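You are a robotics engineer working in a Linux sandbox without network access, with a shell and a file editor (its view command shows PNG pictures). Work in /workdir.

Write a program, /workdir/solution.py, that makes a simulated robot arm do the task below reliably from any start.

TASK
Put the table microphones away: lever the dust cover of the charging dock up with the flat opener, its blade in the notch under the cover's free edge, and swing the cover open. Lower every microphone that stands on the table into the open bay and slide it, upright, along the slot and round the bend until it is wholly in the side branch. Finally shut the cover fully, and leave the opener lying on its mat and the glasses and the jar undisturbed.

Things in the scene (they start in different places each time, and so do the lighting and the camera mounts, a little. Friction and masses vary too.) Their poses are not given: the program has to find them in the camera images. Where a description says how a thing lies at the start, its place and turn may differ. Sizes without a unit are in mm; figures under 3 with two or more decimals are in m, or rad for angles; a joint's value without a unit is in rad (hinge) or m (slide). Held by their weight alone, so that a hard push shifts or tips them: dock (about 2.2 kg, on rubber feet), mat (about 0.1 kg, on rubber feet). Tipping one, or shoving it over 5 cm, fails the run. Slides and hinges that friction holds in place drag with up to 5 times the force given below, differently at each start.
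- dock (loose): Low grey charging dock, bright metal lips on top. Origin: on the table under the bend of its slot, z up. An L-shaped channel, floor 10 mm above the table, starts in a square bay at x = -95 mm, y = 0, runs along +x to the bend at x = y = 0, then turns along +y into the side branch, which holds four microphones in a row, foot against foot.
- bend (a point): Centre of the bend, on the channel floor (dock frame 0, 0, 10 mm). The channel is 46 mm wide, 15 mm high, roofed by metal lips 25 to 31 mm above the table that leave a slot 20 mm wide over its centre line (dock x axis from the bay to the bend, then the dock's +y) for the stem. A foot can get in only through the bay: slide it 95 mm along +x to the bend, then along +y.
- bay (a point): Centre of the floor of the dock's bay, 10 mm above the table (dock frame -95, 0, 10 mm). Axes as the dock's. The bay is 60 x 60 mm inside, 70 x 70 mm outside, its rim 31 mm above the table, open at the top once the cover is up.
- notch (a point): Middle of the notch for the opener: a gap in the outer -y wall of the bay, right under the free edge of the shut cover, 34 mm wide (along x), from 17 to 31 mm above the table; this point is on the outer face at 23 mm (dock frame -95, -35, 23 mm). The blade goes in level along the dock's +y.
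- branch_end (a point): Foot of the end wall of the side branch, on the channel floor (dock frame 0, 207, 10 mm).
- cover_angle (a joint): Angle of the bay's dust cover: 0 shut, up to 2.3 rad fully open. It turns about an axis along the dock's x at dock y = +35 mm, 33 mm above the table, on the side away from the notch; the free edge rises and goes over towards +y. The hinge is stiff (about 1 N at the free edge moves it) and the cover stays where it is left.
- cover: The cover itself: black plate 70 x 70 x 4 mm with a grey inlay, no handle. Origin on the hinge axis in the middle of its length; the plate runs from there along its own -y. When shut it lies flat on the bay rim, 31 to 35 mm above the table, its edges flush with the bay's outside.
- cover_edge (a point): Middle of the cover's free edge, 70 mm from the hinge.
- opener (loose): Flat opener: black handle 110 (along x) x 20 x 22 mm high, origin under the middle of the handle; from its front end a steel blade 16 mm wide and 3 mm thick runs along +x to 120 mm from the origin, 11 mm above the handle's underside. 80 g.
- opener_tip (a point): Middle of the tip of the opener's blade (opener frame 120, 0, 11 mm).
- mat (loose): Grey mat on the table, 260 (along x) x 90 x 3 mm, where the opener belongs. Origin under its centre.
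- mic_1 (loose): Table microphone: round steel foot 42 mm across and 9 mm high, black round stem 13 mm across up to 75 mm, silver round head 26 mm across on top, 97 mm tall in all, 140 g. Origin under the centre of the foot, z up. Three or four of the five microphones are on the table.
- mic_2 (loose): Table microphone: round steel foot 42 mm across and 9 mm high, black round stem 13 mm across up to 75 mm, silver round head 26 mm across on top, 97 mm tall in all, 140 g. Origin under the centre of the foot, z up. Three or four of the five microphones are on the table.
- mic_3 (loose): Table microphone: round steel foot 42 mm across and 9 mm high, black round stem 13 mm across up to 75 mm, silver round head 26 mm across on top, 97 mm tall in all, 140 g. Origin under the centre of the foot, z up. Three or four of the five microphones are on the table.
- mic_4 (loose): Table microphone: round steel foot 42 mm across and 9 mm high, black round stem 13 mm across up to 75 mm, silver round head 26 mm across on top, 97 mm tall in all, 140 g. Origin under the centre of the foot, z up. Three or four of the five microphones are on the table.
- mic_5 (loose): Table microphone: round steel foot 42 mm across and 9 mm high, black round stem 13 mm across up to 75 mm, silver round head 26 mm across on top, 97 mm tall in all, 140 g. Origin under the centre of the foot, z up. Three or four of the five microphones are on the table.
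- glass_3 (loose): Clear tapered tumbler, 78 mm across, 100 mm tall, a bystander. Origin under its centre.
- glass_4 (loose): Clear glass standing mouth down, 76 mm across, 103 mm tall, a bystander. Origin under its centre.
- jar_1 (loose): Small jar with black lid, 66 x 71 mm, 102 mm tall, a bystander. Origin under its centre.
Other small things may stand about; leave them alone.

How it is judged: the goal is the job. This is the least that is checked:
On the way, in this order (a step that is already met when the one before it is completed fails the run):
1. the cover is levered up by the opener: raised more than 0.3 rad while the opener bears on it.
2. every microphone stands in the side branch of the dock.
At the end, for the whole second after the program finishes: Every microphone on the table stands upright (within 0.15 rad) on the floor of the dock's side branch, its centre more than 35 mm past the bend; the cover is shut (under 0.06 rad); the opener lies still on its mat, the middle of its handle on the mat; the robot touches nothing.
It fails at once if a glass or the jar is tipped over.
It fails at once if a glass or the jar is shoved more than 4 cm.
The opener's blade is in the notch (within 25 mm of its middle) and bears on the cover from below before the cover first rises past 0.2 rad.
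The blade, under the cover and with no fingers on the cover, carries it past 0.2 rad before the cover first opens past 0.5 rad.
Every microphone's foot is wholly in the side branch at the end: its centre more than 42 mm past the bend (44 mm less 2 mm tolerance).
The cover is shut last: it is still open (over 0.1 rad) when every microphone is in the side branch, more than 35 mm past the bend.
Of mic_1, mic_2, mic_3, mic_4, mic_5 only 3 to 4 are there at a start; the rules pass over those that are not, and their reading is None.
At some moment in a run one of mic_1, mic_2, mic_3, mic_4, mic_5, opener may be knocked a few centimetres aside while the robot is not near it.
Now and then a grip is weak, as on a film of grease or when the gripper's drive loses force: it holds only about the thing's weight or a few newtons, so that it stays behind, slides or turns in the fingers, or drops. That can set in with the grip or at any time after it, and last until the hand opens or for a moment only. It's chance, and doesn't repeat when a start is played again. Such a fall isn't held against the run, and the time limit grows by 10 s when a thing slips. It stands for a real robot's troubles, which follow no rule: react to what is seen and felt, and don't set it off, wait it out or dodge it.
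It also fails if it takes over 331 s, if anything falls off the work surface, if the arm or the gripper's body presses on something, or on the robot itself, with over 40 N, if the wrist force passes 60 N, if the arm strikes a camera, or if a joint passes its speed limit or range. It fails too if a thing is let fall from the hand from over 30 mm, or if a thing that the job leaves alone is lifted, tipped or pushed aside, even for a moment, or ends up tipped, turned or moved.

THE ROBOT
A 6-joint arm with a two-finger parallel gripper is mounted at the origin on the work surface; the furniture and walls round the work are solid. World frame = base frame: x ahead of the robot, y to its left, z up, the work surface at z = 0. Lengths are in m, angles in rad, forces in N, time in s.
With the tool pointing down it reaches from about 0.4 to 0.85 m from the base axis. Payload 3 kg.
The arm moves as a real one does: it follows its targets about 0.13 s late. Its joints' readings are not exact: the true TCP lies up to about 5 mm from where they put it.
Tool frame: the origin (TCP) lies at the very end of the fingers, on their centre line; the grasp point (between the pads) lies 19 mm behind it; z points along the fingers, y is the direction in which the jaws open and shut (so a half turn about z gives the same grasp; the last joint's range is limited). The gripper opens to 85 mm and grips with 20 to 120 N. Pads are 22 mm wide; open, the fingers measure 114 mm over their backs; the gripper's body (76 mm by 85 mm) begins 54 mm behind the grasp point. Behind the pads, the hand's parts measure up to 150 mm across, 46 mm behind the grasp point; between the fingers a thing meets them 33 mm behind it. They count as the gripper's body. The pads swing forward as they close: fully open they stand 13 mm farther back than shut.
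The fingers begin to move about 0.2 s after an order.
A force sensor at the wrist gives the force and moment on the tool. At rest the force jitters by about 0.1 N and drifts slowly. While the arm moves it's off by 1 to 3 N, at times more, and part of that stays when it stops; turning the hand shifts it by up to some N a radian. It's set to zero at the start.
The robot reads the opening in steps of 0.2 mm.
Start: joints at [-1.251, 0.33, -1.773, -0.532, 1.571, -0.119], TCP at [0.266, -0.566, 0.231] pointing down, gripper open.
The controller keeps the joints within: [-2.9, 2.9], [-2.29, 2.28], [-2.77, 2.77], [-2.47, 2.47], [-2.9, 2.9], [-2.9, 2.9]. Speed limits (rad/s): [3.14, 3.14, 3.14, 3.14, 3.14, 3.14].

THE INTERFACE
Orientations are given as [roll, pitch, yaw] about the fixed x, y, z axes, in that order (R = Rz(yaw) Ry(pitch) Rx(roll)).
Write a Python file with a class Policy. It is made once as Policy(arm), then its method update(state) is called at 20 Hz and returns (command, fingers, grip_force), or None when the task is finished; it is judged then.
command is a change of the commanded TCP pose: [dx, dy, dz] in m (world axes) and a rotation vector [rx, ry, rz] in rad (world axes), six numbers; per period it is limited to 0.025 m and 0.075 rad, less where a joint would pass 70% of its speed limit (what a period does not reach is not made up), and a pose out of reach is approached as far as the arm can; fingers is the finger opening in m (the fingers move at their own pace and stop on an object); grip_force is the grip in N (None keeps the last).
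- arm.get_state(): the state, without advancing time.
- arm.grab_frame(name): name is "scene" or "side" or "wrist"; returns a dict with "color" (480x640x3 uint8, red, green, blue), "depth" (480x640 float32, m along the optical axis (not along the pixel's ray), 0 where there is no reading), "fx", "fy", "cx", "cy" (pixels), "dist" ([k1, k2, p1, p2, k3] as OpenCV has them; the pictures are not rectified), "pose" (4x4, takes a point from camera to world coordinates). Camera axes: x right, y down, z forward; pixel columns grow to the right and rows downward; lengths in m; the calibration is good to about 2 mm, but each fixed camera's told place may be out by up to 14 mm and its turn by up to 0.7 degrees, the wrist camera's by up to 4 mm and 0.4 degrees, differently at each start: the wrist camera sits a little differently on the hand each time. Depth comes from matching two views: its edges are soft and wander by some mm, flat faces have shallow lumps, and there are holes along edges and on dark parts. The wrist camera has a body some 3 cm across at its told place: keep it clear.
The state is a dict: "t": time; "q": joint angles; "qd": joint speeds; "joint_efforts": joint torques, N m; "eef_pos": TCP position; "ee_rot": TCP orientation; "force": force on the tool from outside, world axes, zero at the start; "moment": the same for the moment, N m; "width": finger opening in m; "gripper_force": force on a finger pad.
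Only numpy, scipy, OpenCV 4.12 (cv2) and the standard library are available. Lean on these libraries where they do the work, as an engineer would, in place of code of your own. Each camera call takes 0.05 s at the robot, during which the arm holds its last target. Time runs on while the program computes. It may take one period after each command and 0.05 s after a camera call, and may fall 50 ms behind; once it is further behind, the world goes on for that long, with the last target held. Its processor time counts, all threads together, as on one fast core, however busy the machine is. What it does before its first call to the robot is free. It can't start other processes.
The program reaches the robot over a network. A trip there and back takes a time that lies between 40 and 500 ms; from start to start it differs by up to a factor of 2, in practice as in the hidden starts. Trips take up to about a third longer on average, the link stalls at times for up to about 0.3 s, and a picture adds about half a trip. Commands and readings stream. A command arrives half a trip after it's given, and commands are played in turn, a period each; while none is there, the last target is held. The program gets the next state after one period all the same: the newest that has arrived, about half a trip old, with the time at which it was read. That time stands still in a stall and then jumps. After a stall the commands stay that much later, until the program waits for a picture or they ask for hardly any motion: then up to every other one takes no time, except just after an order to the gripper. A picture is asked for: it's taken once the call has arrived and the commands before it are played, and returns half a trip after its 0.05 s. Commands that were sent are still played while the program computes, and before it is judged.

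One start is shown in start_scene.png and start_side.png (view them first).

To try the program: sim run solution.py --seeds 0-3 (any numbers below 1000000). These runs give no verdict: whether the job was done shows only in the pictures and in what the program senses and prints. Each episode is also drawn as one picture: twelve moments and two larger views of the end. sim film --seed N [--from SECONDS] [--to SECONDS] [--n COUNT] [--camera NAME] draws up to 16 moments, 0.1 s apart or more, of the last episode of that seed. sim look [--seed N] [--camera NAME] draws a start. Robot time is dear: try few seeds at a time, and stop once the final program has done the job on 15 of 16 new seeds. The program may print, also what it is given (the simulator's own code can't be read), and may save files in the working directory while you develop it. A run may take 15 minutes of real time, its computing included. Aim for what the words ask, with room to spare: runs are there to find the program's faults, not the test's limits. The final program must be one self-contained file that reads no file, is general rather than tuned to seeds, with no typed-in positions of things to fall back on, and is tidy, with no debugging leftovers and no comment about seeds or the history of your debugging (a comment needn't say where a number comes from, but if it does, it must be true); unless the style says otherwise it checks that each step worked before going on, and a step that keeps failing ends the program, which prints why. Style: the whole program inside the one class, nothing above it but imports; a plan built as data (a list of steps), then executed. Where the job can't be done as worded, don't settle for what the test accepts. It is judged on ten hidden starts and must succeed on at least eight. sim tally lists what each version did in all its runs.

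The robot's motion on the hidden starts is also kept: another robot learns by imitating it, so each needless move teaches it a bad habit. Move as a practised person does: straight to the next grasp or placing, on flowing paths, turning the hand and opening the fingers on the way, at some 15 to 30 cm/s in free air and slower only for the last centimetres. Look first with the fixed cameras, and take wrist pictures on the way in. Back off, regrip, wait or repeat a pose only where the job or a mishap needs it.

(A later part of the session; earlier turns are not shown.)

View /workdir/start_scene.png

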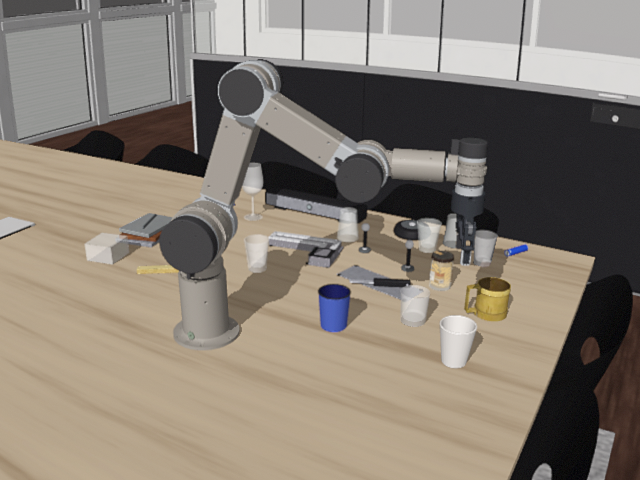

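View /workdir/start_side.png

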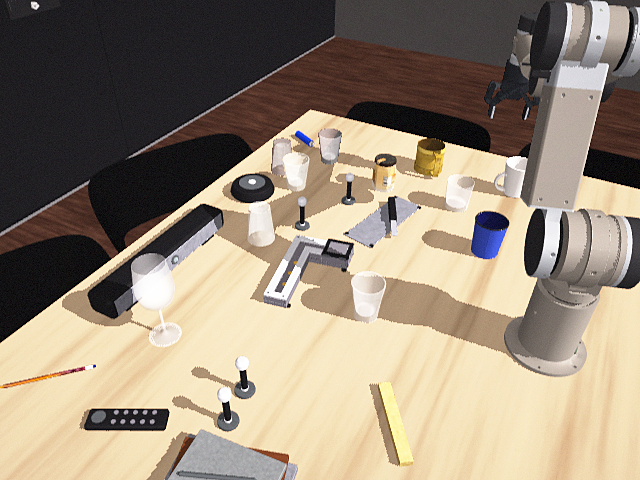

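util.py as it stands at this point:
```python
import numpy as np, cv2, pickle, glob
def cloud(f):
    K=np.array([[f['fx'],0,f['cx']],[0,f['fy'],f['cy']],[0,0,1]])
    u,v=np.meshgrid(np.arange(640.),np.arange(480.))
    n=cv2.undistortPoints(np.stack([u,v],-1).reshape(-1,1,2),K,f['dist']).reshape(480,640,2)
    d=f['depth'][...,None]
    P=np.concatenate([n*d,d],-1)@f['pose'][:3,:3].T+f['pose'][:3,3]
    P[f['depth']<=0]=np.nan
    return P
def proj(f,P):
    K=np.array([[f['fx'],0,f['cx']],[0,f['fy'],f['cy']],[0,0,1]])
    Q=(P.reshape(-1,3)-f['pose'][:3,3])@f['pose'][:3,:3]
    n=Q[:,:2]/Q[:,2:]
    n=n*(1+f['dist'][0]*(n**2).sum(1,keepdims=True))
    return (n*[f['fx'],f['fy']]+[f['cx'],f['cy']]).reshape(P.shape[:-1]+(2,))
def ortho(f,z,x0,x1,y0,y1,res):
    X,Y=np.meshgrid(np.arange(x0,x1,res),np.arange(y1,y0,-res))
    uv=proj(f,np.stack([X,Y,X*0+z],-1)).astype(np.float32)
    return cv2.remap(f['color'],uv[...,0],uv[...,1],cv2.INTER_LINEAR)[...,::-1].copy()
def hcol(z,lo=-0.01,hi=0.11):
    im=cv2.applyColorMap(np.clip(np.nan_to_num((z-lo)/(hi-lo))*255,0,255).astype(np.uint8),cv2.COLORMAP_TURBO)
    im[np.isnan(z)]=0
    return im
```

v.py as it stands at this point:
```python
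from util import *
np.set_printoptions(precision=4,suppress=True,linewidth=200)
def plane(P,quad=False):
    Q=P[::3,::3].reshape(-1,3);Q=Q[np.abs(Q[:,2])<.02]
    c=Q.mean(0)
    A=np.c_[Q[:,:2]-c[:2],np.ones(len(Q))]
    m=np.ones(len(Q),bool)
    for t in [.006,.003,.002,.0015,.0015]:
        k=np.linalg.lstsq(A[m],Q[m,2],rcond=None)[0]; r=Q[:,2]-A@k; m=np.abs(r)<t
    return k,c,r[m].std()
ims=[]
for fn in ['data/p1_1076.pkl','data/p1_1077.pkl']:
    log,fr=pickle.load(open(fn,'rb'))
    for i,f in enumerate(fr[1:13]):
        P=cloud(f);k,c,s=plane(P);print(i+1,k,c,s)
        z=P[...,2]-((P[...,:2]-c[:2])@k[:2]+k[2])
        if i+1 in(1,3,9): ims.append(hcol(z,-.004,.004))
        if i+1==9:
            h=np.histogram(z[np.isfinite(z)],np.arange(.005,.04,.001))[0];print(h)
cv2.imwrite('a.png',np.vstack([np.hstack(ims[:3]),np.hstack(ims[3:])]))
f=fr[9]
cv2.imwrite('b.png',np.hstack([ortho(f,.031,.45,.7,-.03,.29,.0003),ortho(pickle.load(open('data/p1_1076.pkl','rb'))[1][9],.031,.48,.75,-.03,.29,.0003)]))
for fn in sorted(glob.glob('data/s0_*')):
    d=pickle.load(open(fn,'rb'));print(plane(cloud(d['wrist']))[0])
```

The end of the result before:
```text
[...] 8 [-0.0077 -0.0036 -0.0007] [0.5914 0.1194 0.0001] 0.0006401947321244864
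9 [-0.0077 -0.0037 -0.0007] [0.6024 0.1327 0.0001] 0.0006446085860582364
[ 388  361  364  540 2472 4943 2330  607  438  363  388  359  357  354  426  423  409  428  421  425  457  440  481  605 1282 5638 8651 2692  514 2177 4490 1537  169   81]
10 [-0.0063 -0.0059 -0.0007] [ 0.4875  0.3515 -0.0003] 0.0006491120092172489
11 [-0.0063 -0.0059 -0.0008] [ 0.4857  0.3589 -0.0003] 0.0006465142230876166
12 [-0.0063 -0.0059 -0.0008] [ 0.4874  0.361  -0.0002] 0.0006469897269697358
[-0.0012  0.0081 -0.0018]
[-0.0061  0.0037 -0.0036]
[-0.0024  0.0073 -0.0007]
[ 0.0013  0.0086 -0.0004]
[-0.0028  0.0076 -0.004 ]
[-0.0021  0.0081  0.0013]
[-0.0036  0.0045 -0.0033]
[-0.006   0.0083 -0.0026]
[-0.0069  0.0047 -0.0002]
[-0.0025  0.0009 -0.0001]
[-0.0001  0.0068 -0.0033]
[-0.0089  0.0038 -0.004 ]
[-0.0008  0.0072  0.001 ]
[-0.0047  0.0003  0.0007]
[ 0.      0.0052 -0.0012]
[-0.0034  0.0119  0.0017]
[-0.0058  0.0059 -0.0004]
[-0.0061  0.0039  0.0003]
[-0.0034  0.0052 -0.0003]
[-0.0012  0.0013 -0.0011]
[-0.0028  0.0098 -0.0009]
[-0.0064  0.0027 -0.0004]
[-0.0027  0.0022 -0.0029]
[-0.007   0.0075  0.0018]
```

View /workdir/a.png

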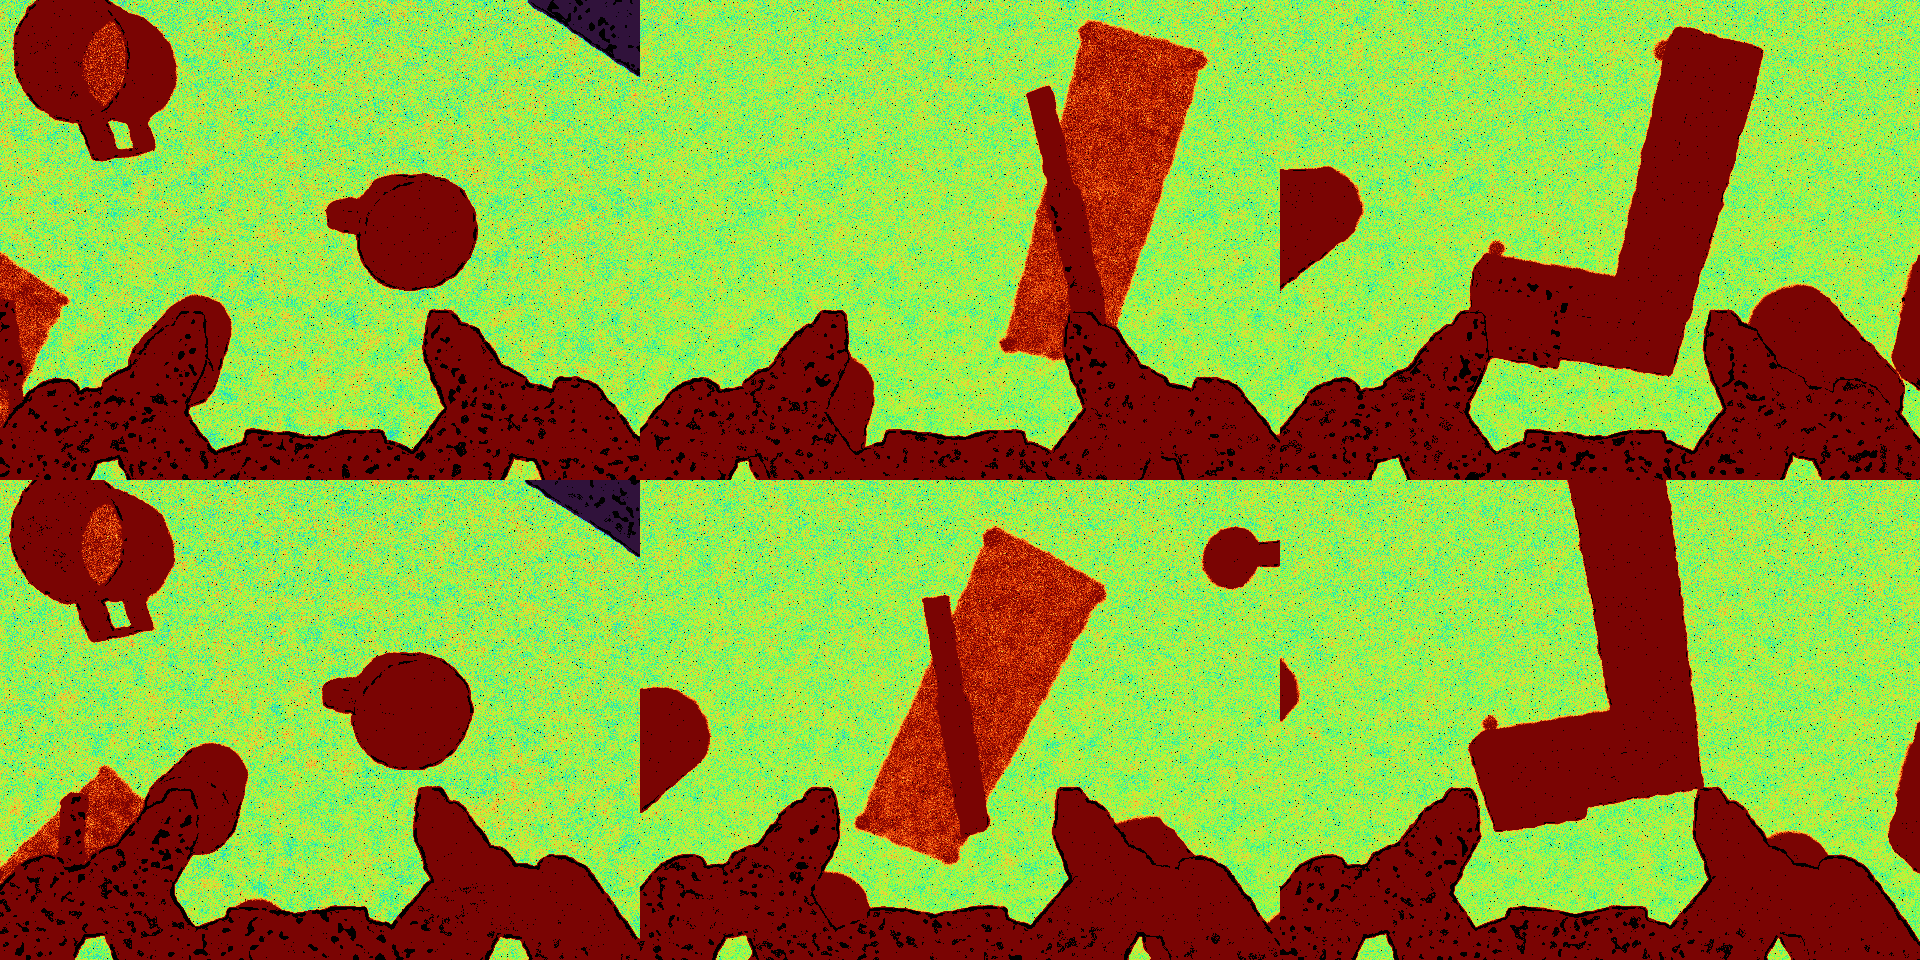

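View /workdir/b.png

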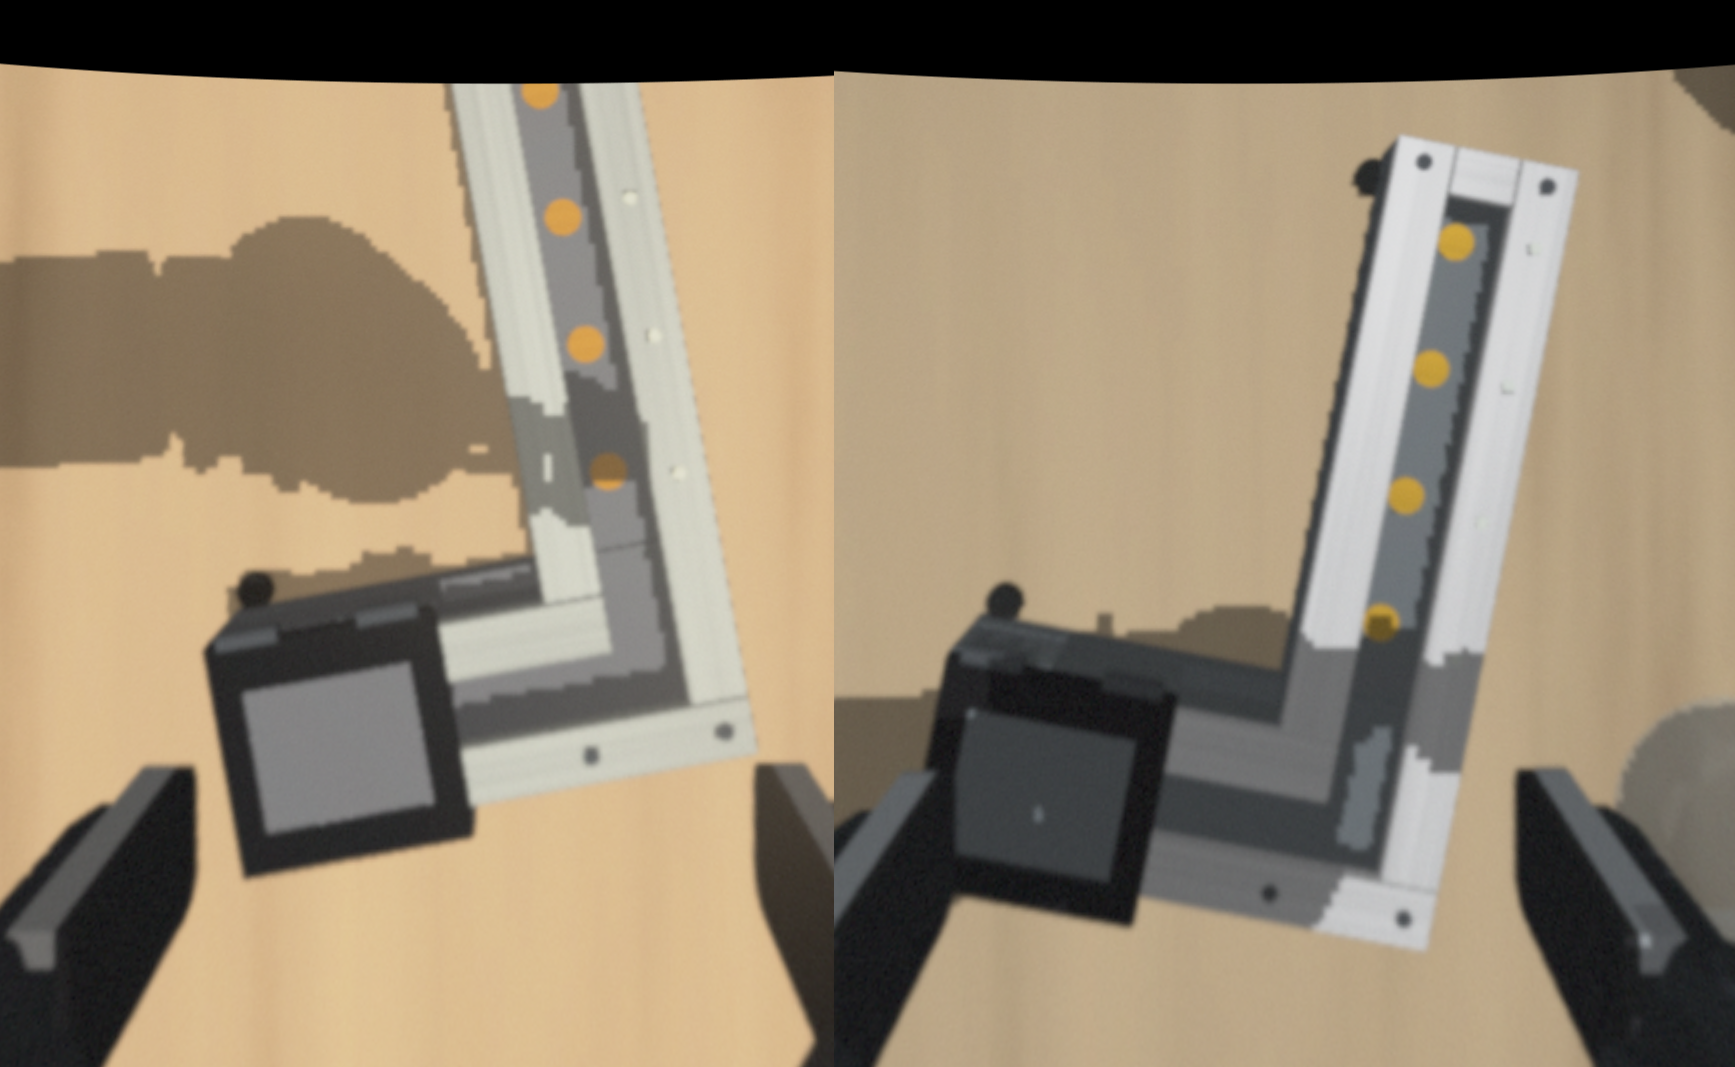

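```bash
cd /workdir; cat > v.py <<'E'
from util import *
from scipy.spatial.transform import Rotation as R
np.set_printoptions(precision=2,suppress=True,linewidth=200)
ims=[]
for n,fn in enumerate(sorted(glob.glob('data/s0_*'))):
    d=pickle.load(open(fn,'rb'));f=d['wrist']
    P=cloud(f);Rt=R.from_euler('xyz',d['state']['ee_rot']).as_matrix()
    T=(P-d['state']['eef_pos'])@Rt*1000
    Q=T.reshape(-1,3);Q=Q[(Q[:,2]<5)&(Q[:,2]>-70)&(abs(Q[:,1])<70)]
    if n<3:
        im=np.zeros((500,1900,3),np.uint8)
        S=6
        for q in Q:
            cv2.circle(im,(int(450+q[1]*S),int(450+q[2]*S)),0,(255,255,255))
            if q[2]>-50:
              cv2.circle(im,(int(1000+q[0]*S),int(450+q[2]*S)),0,(255,255,0) if q[1]>0 else (0,0,255))
              if q[2]>-40: cv2.circle(im,(int(1520+q[1]*S),int(250-q[0]*S)),0,(255,255,0))
        for k in range(-70,71,10):
            cv2.line(im,(450+k*S,490),(450+k*S,500),(0,255,0)); cv2.line(im,(0,450+k*S),(10,450+k*S),(0,255,0))
        ims.append(im)
        if n==0: cv2.imwrite('b.png',cv2.resize(f['color'][280:480,100:540,::-1],None,fx=4,fy=4,interpolation=cv2.INTER_CUBIC))
cv2.imwrite('a.png',np.vstack(ims))
E
python3 v.py
```

View /workdir/a.png

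View /workdir/b.png

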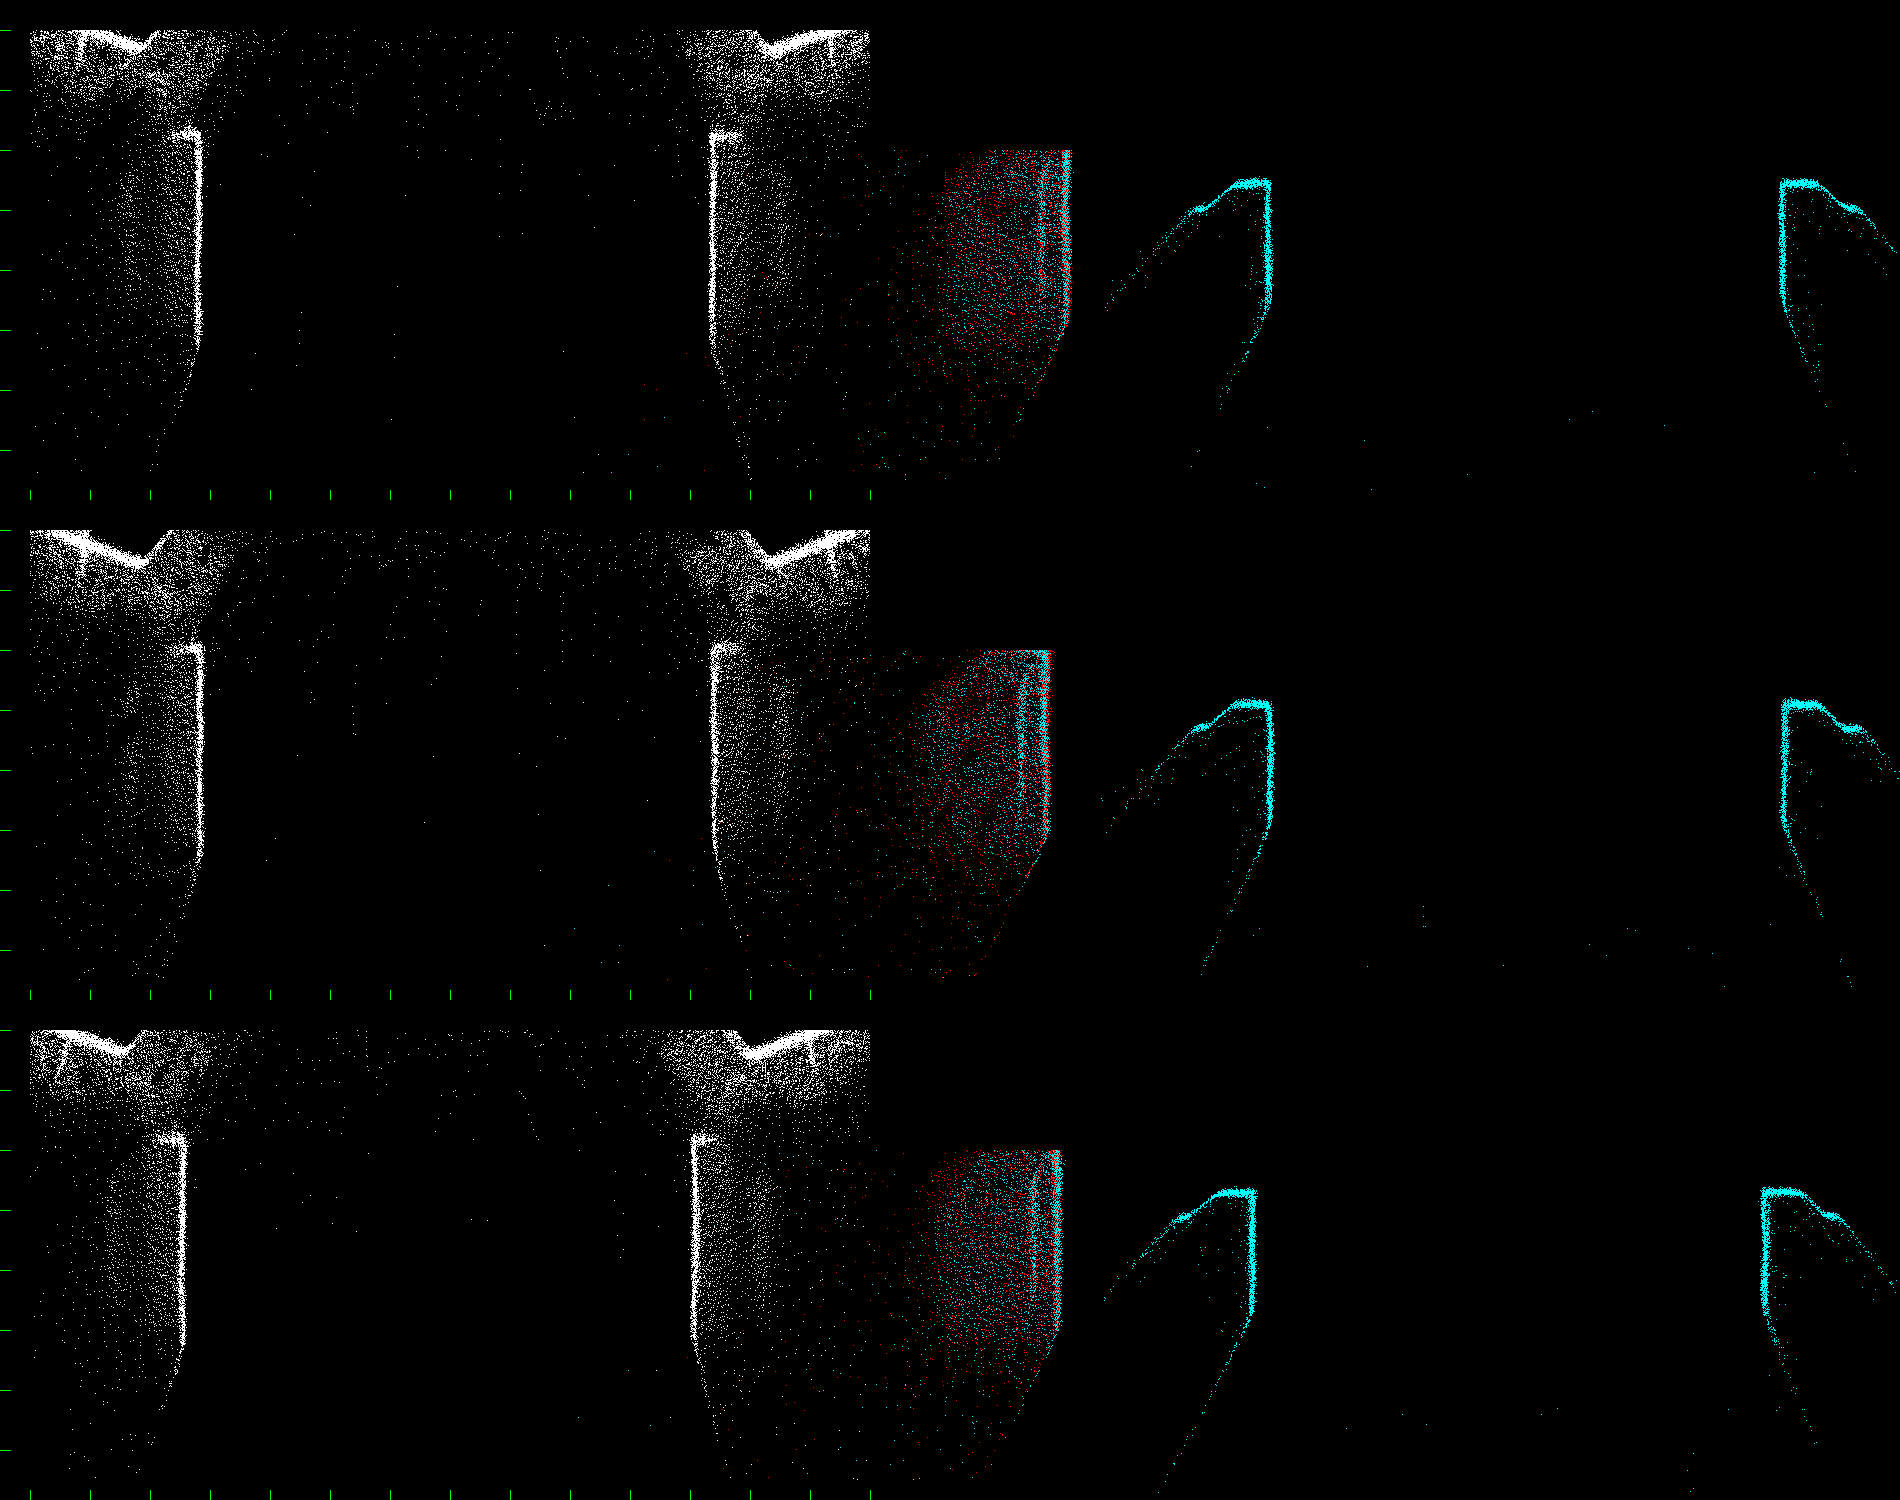

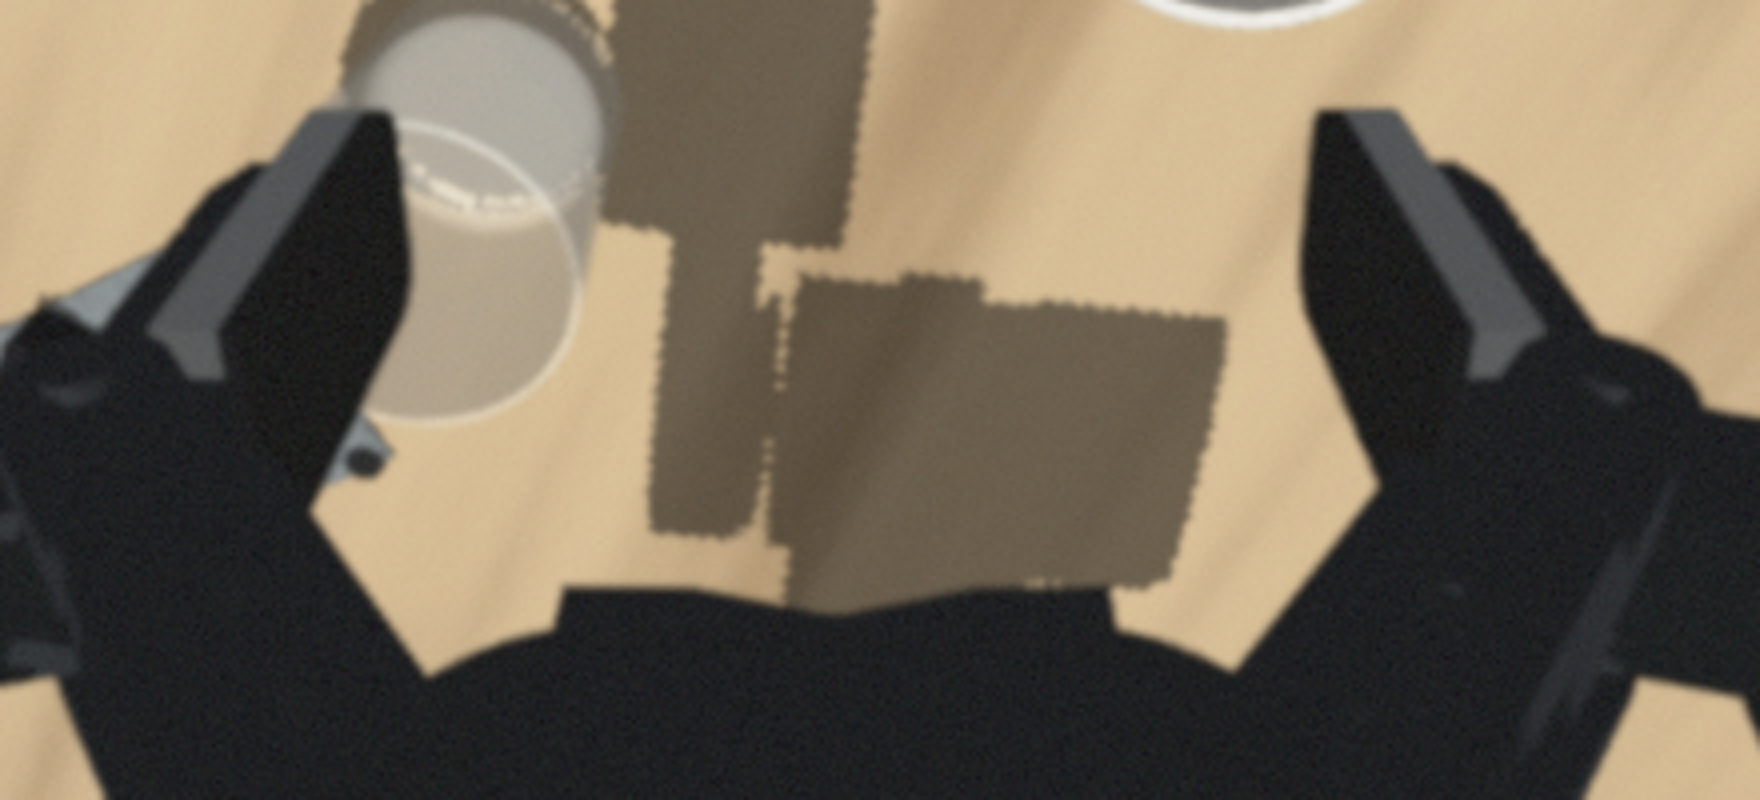

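```bash
cd /workdir; cat > v.py <<'E'
from util import *
from scipy.spatial.transform import Rotation as R
np.set_printoptions(precision=2,suppress=True,linewidth=200)
def mode(v,w=.6):
    h,e=np.histogram(v,np.arange(v.min(),v.max()+.5,.25));m=e[np.convolve(h,np.ones(3),'same').argmax()]+.125
    for _ in range(4): m=v[abs(v-m)<w].mean()
    return m
out=[]
for n,fn in enumerate(sorted(glob.glob('data/s0_*'))):
    d=pickle.load(open(fn,'rb'));f=d['wrist']
    P=cloud(f);Rt=R.from_euler('xyz',d['state']['ee_rot']).as_matrix()
    Q=((P-d['state']['eef_pos'])@Rt*1000).reshape(-1,3)
    r=[]
    for s in(1,-1):
        q=Q[(abs(Q[:,0])<18)&(abs(Q[:,1]*s-46)<12)&(Q[:,2]>-58)&(Q[:,2]<-20)]
        m=q[q[:,2]>-44]
        y=mode(m[:,1]); dy=(q[:,1]-y)*s
        x=mode(q[(dy>1.5)&(dy<5.5)&(q[:,2]>-44),0])
        z=mode(q[(dy>1.5)&(dy<5.5)&(q[:,0]<x-1.5),2])
        r.append((x,y,z))
    r=np.array(r); o=np.r_[r.mean(0),r[0]-r[1]];out.append(o)
    f=d['side'];P=cloud(f); 
    m=(np.hypot(P[...,0]-.78,P[...,1]-.33)<.1); 
    c=f['color'].astype(float); t=(abs(P[...,2])<.02)&(abs(P[...,0]-.5)<.3)&(abs(P[...,1])<.5)
    print(o, 'wine',np.percentile(P[m][:,2],99.5).round(3), np.percentile((c[...,0]/(c[...,2]+1))[t],[2,5,10,50]))
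print(np.mean(out,0),np.std(out,0))
E
python3 v.py
```

```text
[ 10.99   0.9  -52.39   0.12  85.77  -0.03] wine 0.207 [0.96 1.37 1.38 1.43]
[  7.59   1.16 -50.24  -0.19  85.77  -0.13] wine 0.191 [0.9  0.97 1.18 1.28]
[  9.59  -1.89 -51.7    0.08  85.53   0.08] wine 0.194 [0.97 1.03 1.34 1.4 ]
[  8.93   2.11 -52.1   -0.06  85.43   0.68] wine 0.183 [0.91 0.96 1.22 1.36]
[ 11.87   0.85 -48.11   0.45  85.42   0.51] wine 0.183 [1.01 1.1  1.32 1.39]
[ 11.08   1.96 -54.12   0.28  85.63   0.15] wine 0.207 [0.91 1.22 1.33 1.37]
[ 13.84   1.75 -49.29  -0.16  85.51  -0.07] wine 0.201 [0.99 1.06 1.33 1.39]
[ 10.64  -0.43 -51.57   0.58  85.84  -0.35] wine 0.199 [0.95 1.04 1.19 1.23]
[ 10.18  -0.69 -52.07  -0.18  85.28  -0.31] wine 0.202 [1.09 1.31 1.33 1.38]
[ 10.99   2.37 -52.45   0.14  85.3   -0.05] wine 0.176 [1.01 1.02 1.1  1.32]
[  8.69  -1.61 -49.46   0.13  85.47   0.4 ] wine 0.194 [1.05 1.26 1.34 1.39]
[  7.66   1.79 -49.65   0.34  85.75  -0.6 ] wine 0.202 [1.01 1.16 1.31 1.36]
[ 12.4    0.54 -53.54  -0.37  85.2    0.64] wine 0.203 [0.94 1.16 1.25 1.29]
[ 11.08   2.66 -53.13   0.09  85.16  -0.28] wine 0.194 [0.9  0.98 1.22 1.27]
[  9.36   1.75 -51.8   -0.03  85.67   0.26] wine 0.193 [0.96 1.   1.36 1.41]
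[ 11.86  -2.73 -53.73   0.    85.31   0.08] wine 0.19 [0.95 1.01 1.34 1.39]
[  8.77   0.11 -53.06   0.02  85.68  -0.14] wine 0.204 [0.96 1.39 1.44 1.48]
[ 13.32   0.08 -53.62  -0.53  85.59  -0.46] wine 0.205 [1.03 1.48 1.53 1.59]
[  8.58   1.3  -53.46  -0.23  85.76   0.04] wine 0.188 [0.95 0.99 1.25 1.38]
[ 10.05  -1.34 -51.37  -0.43  85.25   0.26] wine 0.195 [0.93 1.   1.37 1.42]
[ 11.23   0.99 -52.56   0.07  85.71   0.34] wine 0.199 [0.92 1.1  1.2  1.27]
[ 12.46   0.77 -52.18   0.22  85.44  -0.35] wine 0.186 [0.95 1.   1.18 1.24]
[  9.47   1.25 -49.91   0.42  85.39   0.15] wine 0.192 [1.05 1.2  1.38 1.43]
[ 10.2    1.1  -54.32  -0.2   85.36  -0.03] wine 0.189 [1.05 1.1  1.44 1.52]
[ 10.45   0.61 -51.91   0.02  85.51   0.03] [1.64 1.39 1.65 0.27 0.2  0.33]
```

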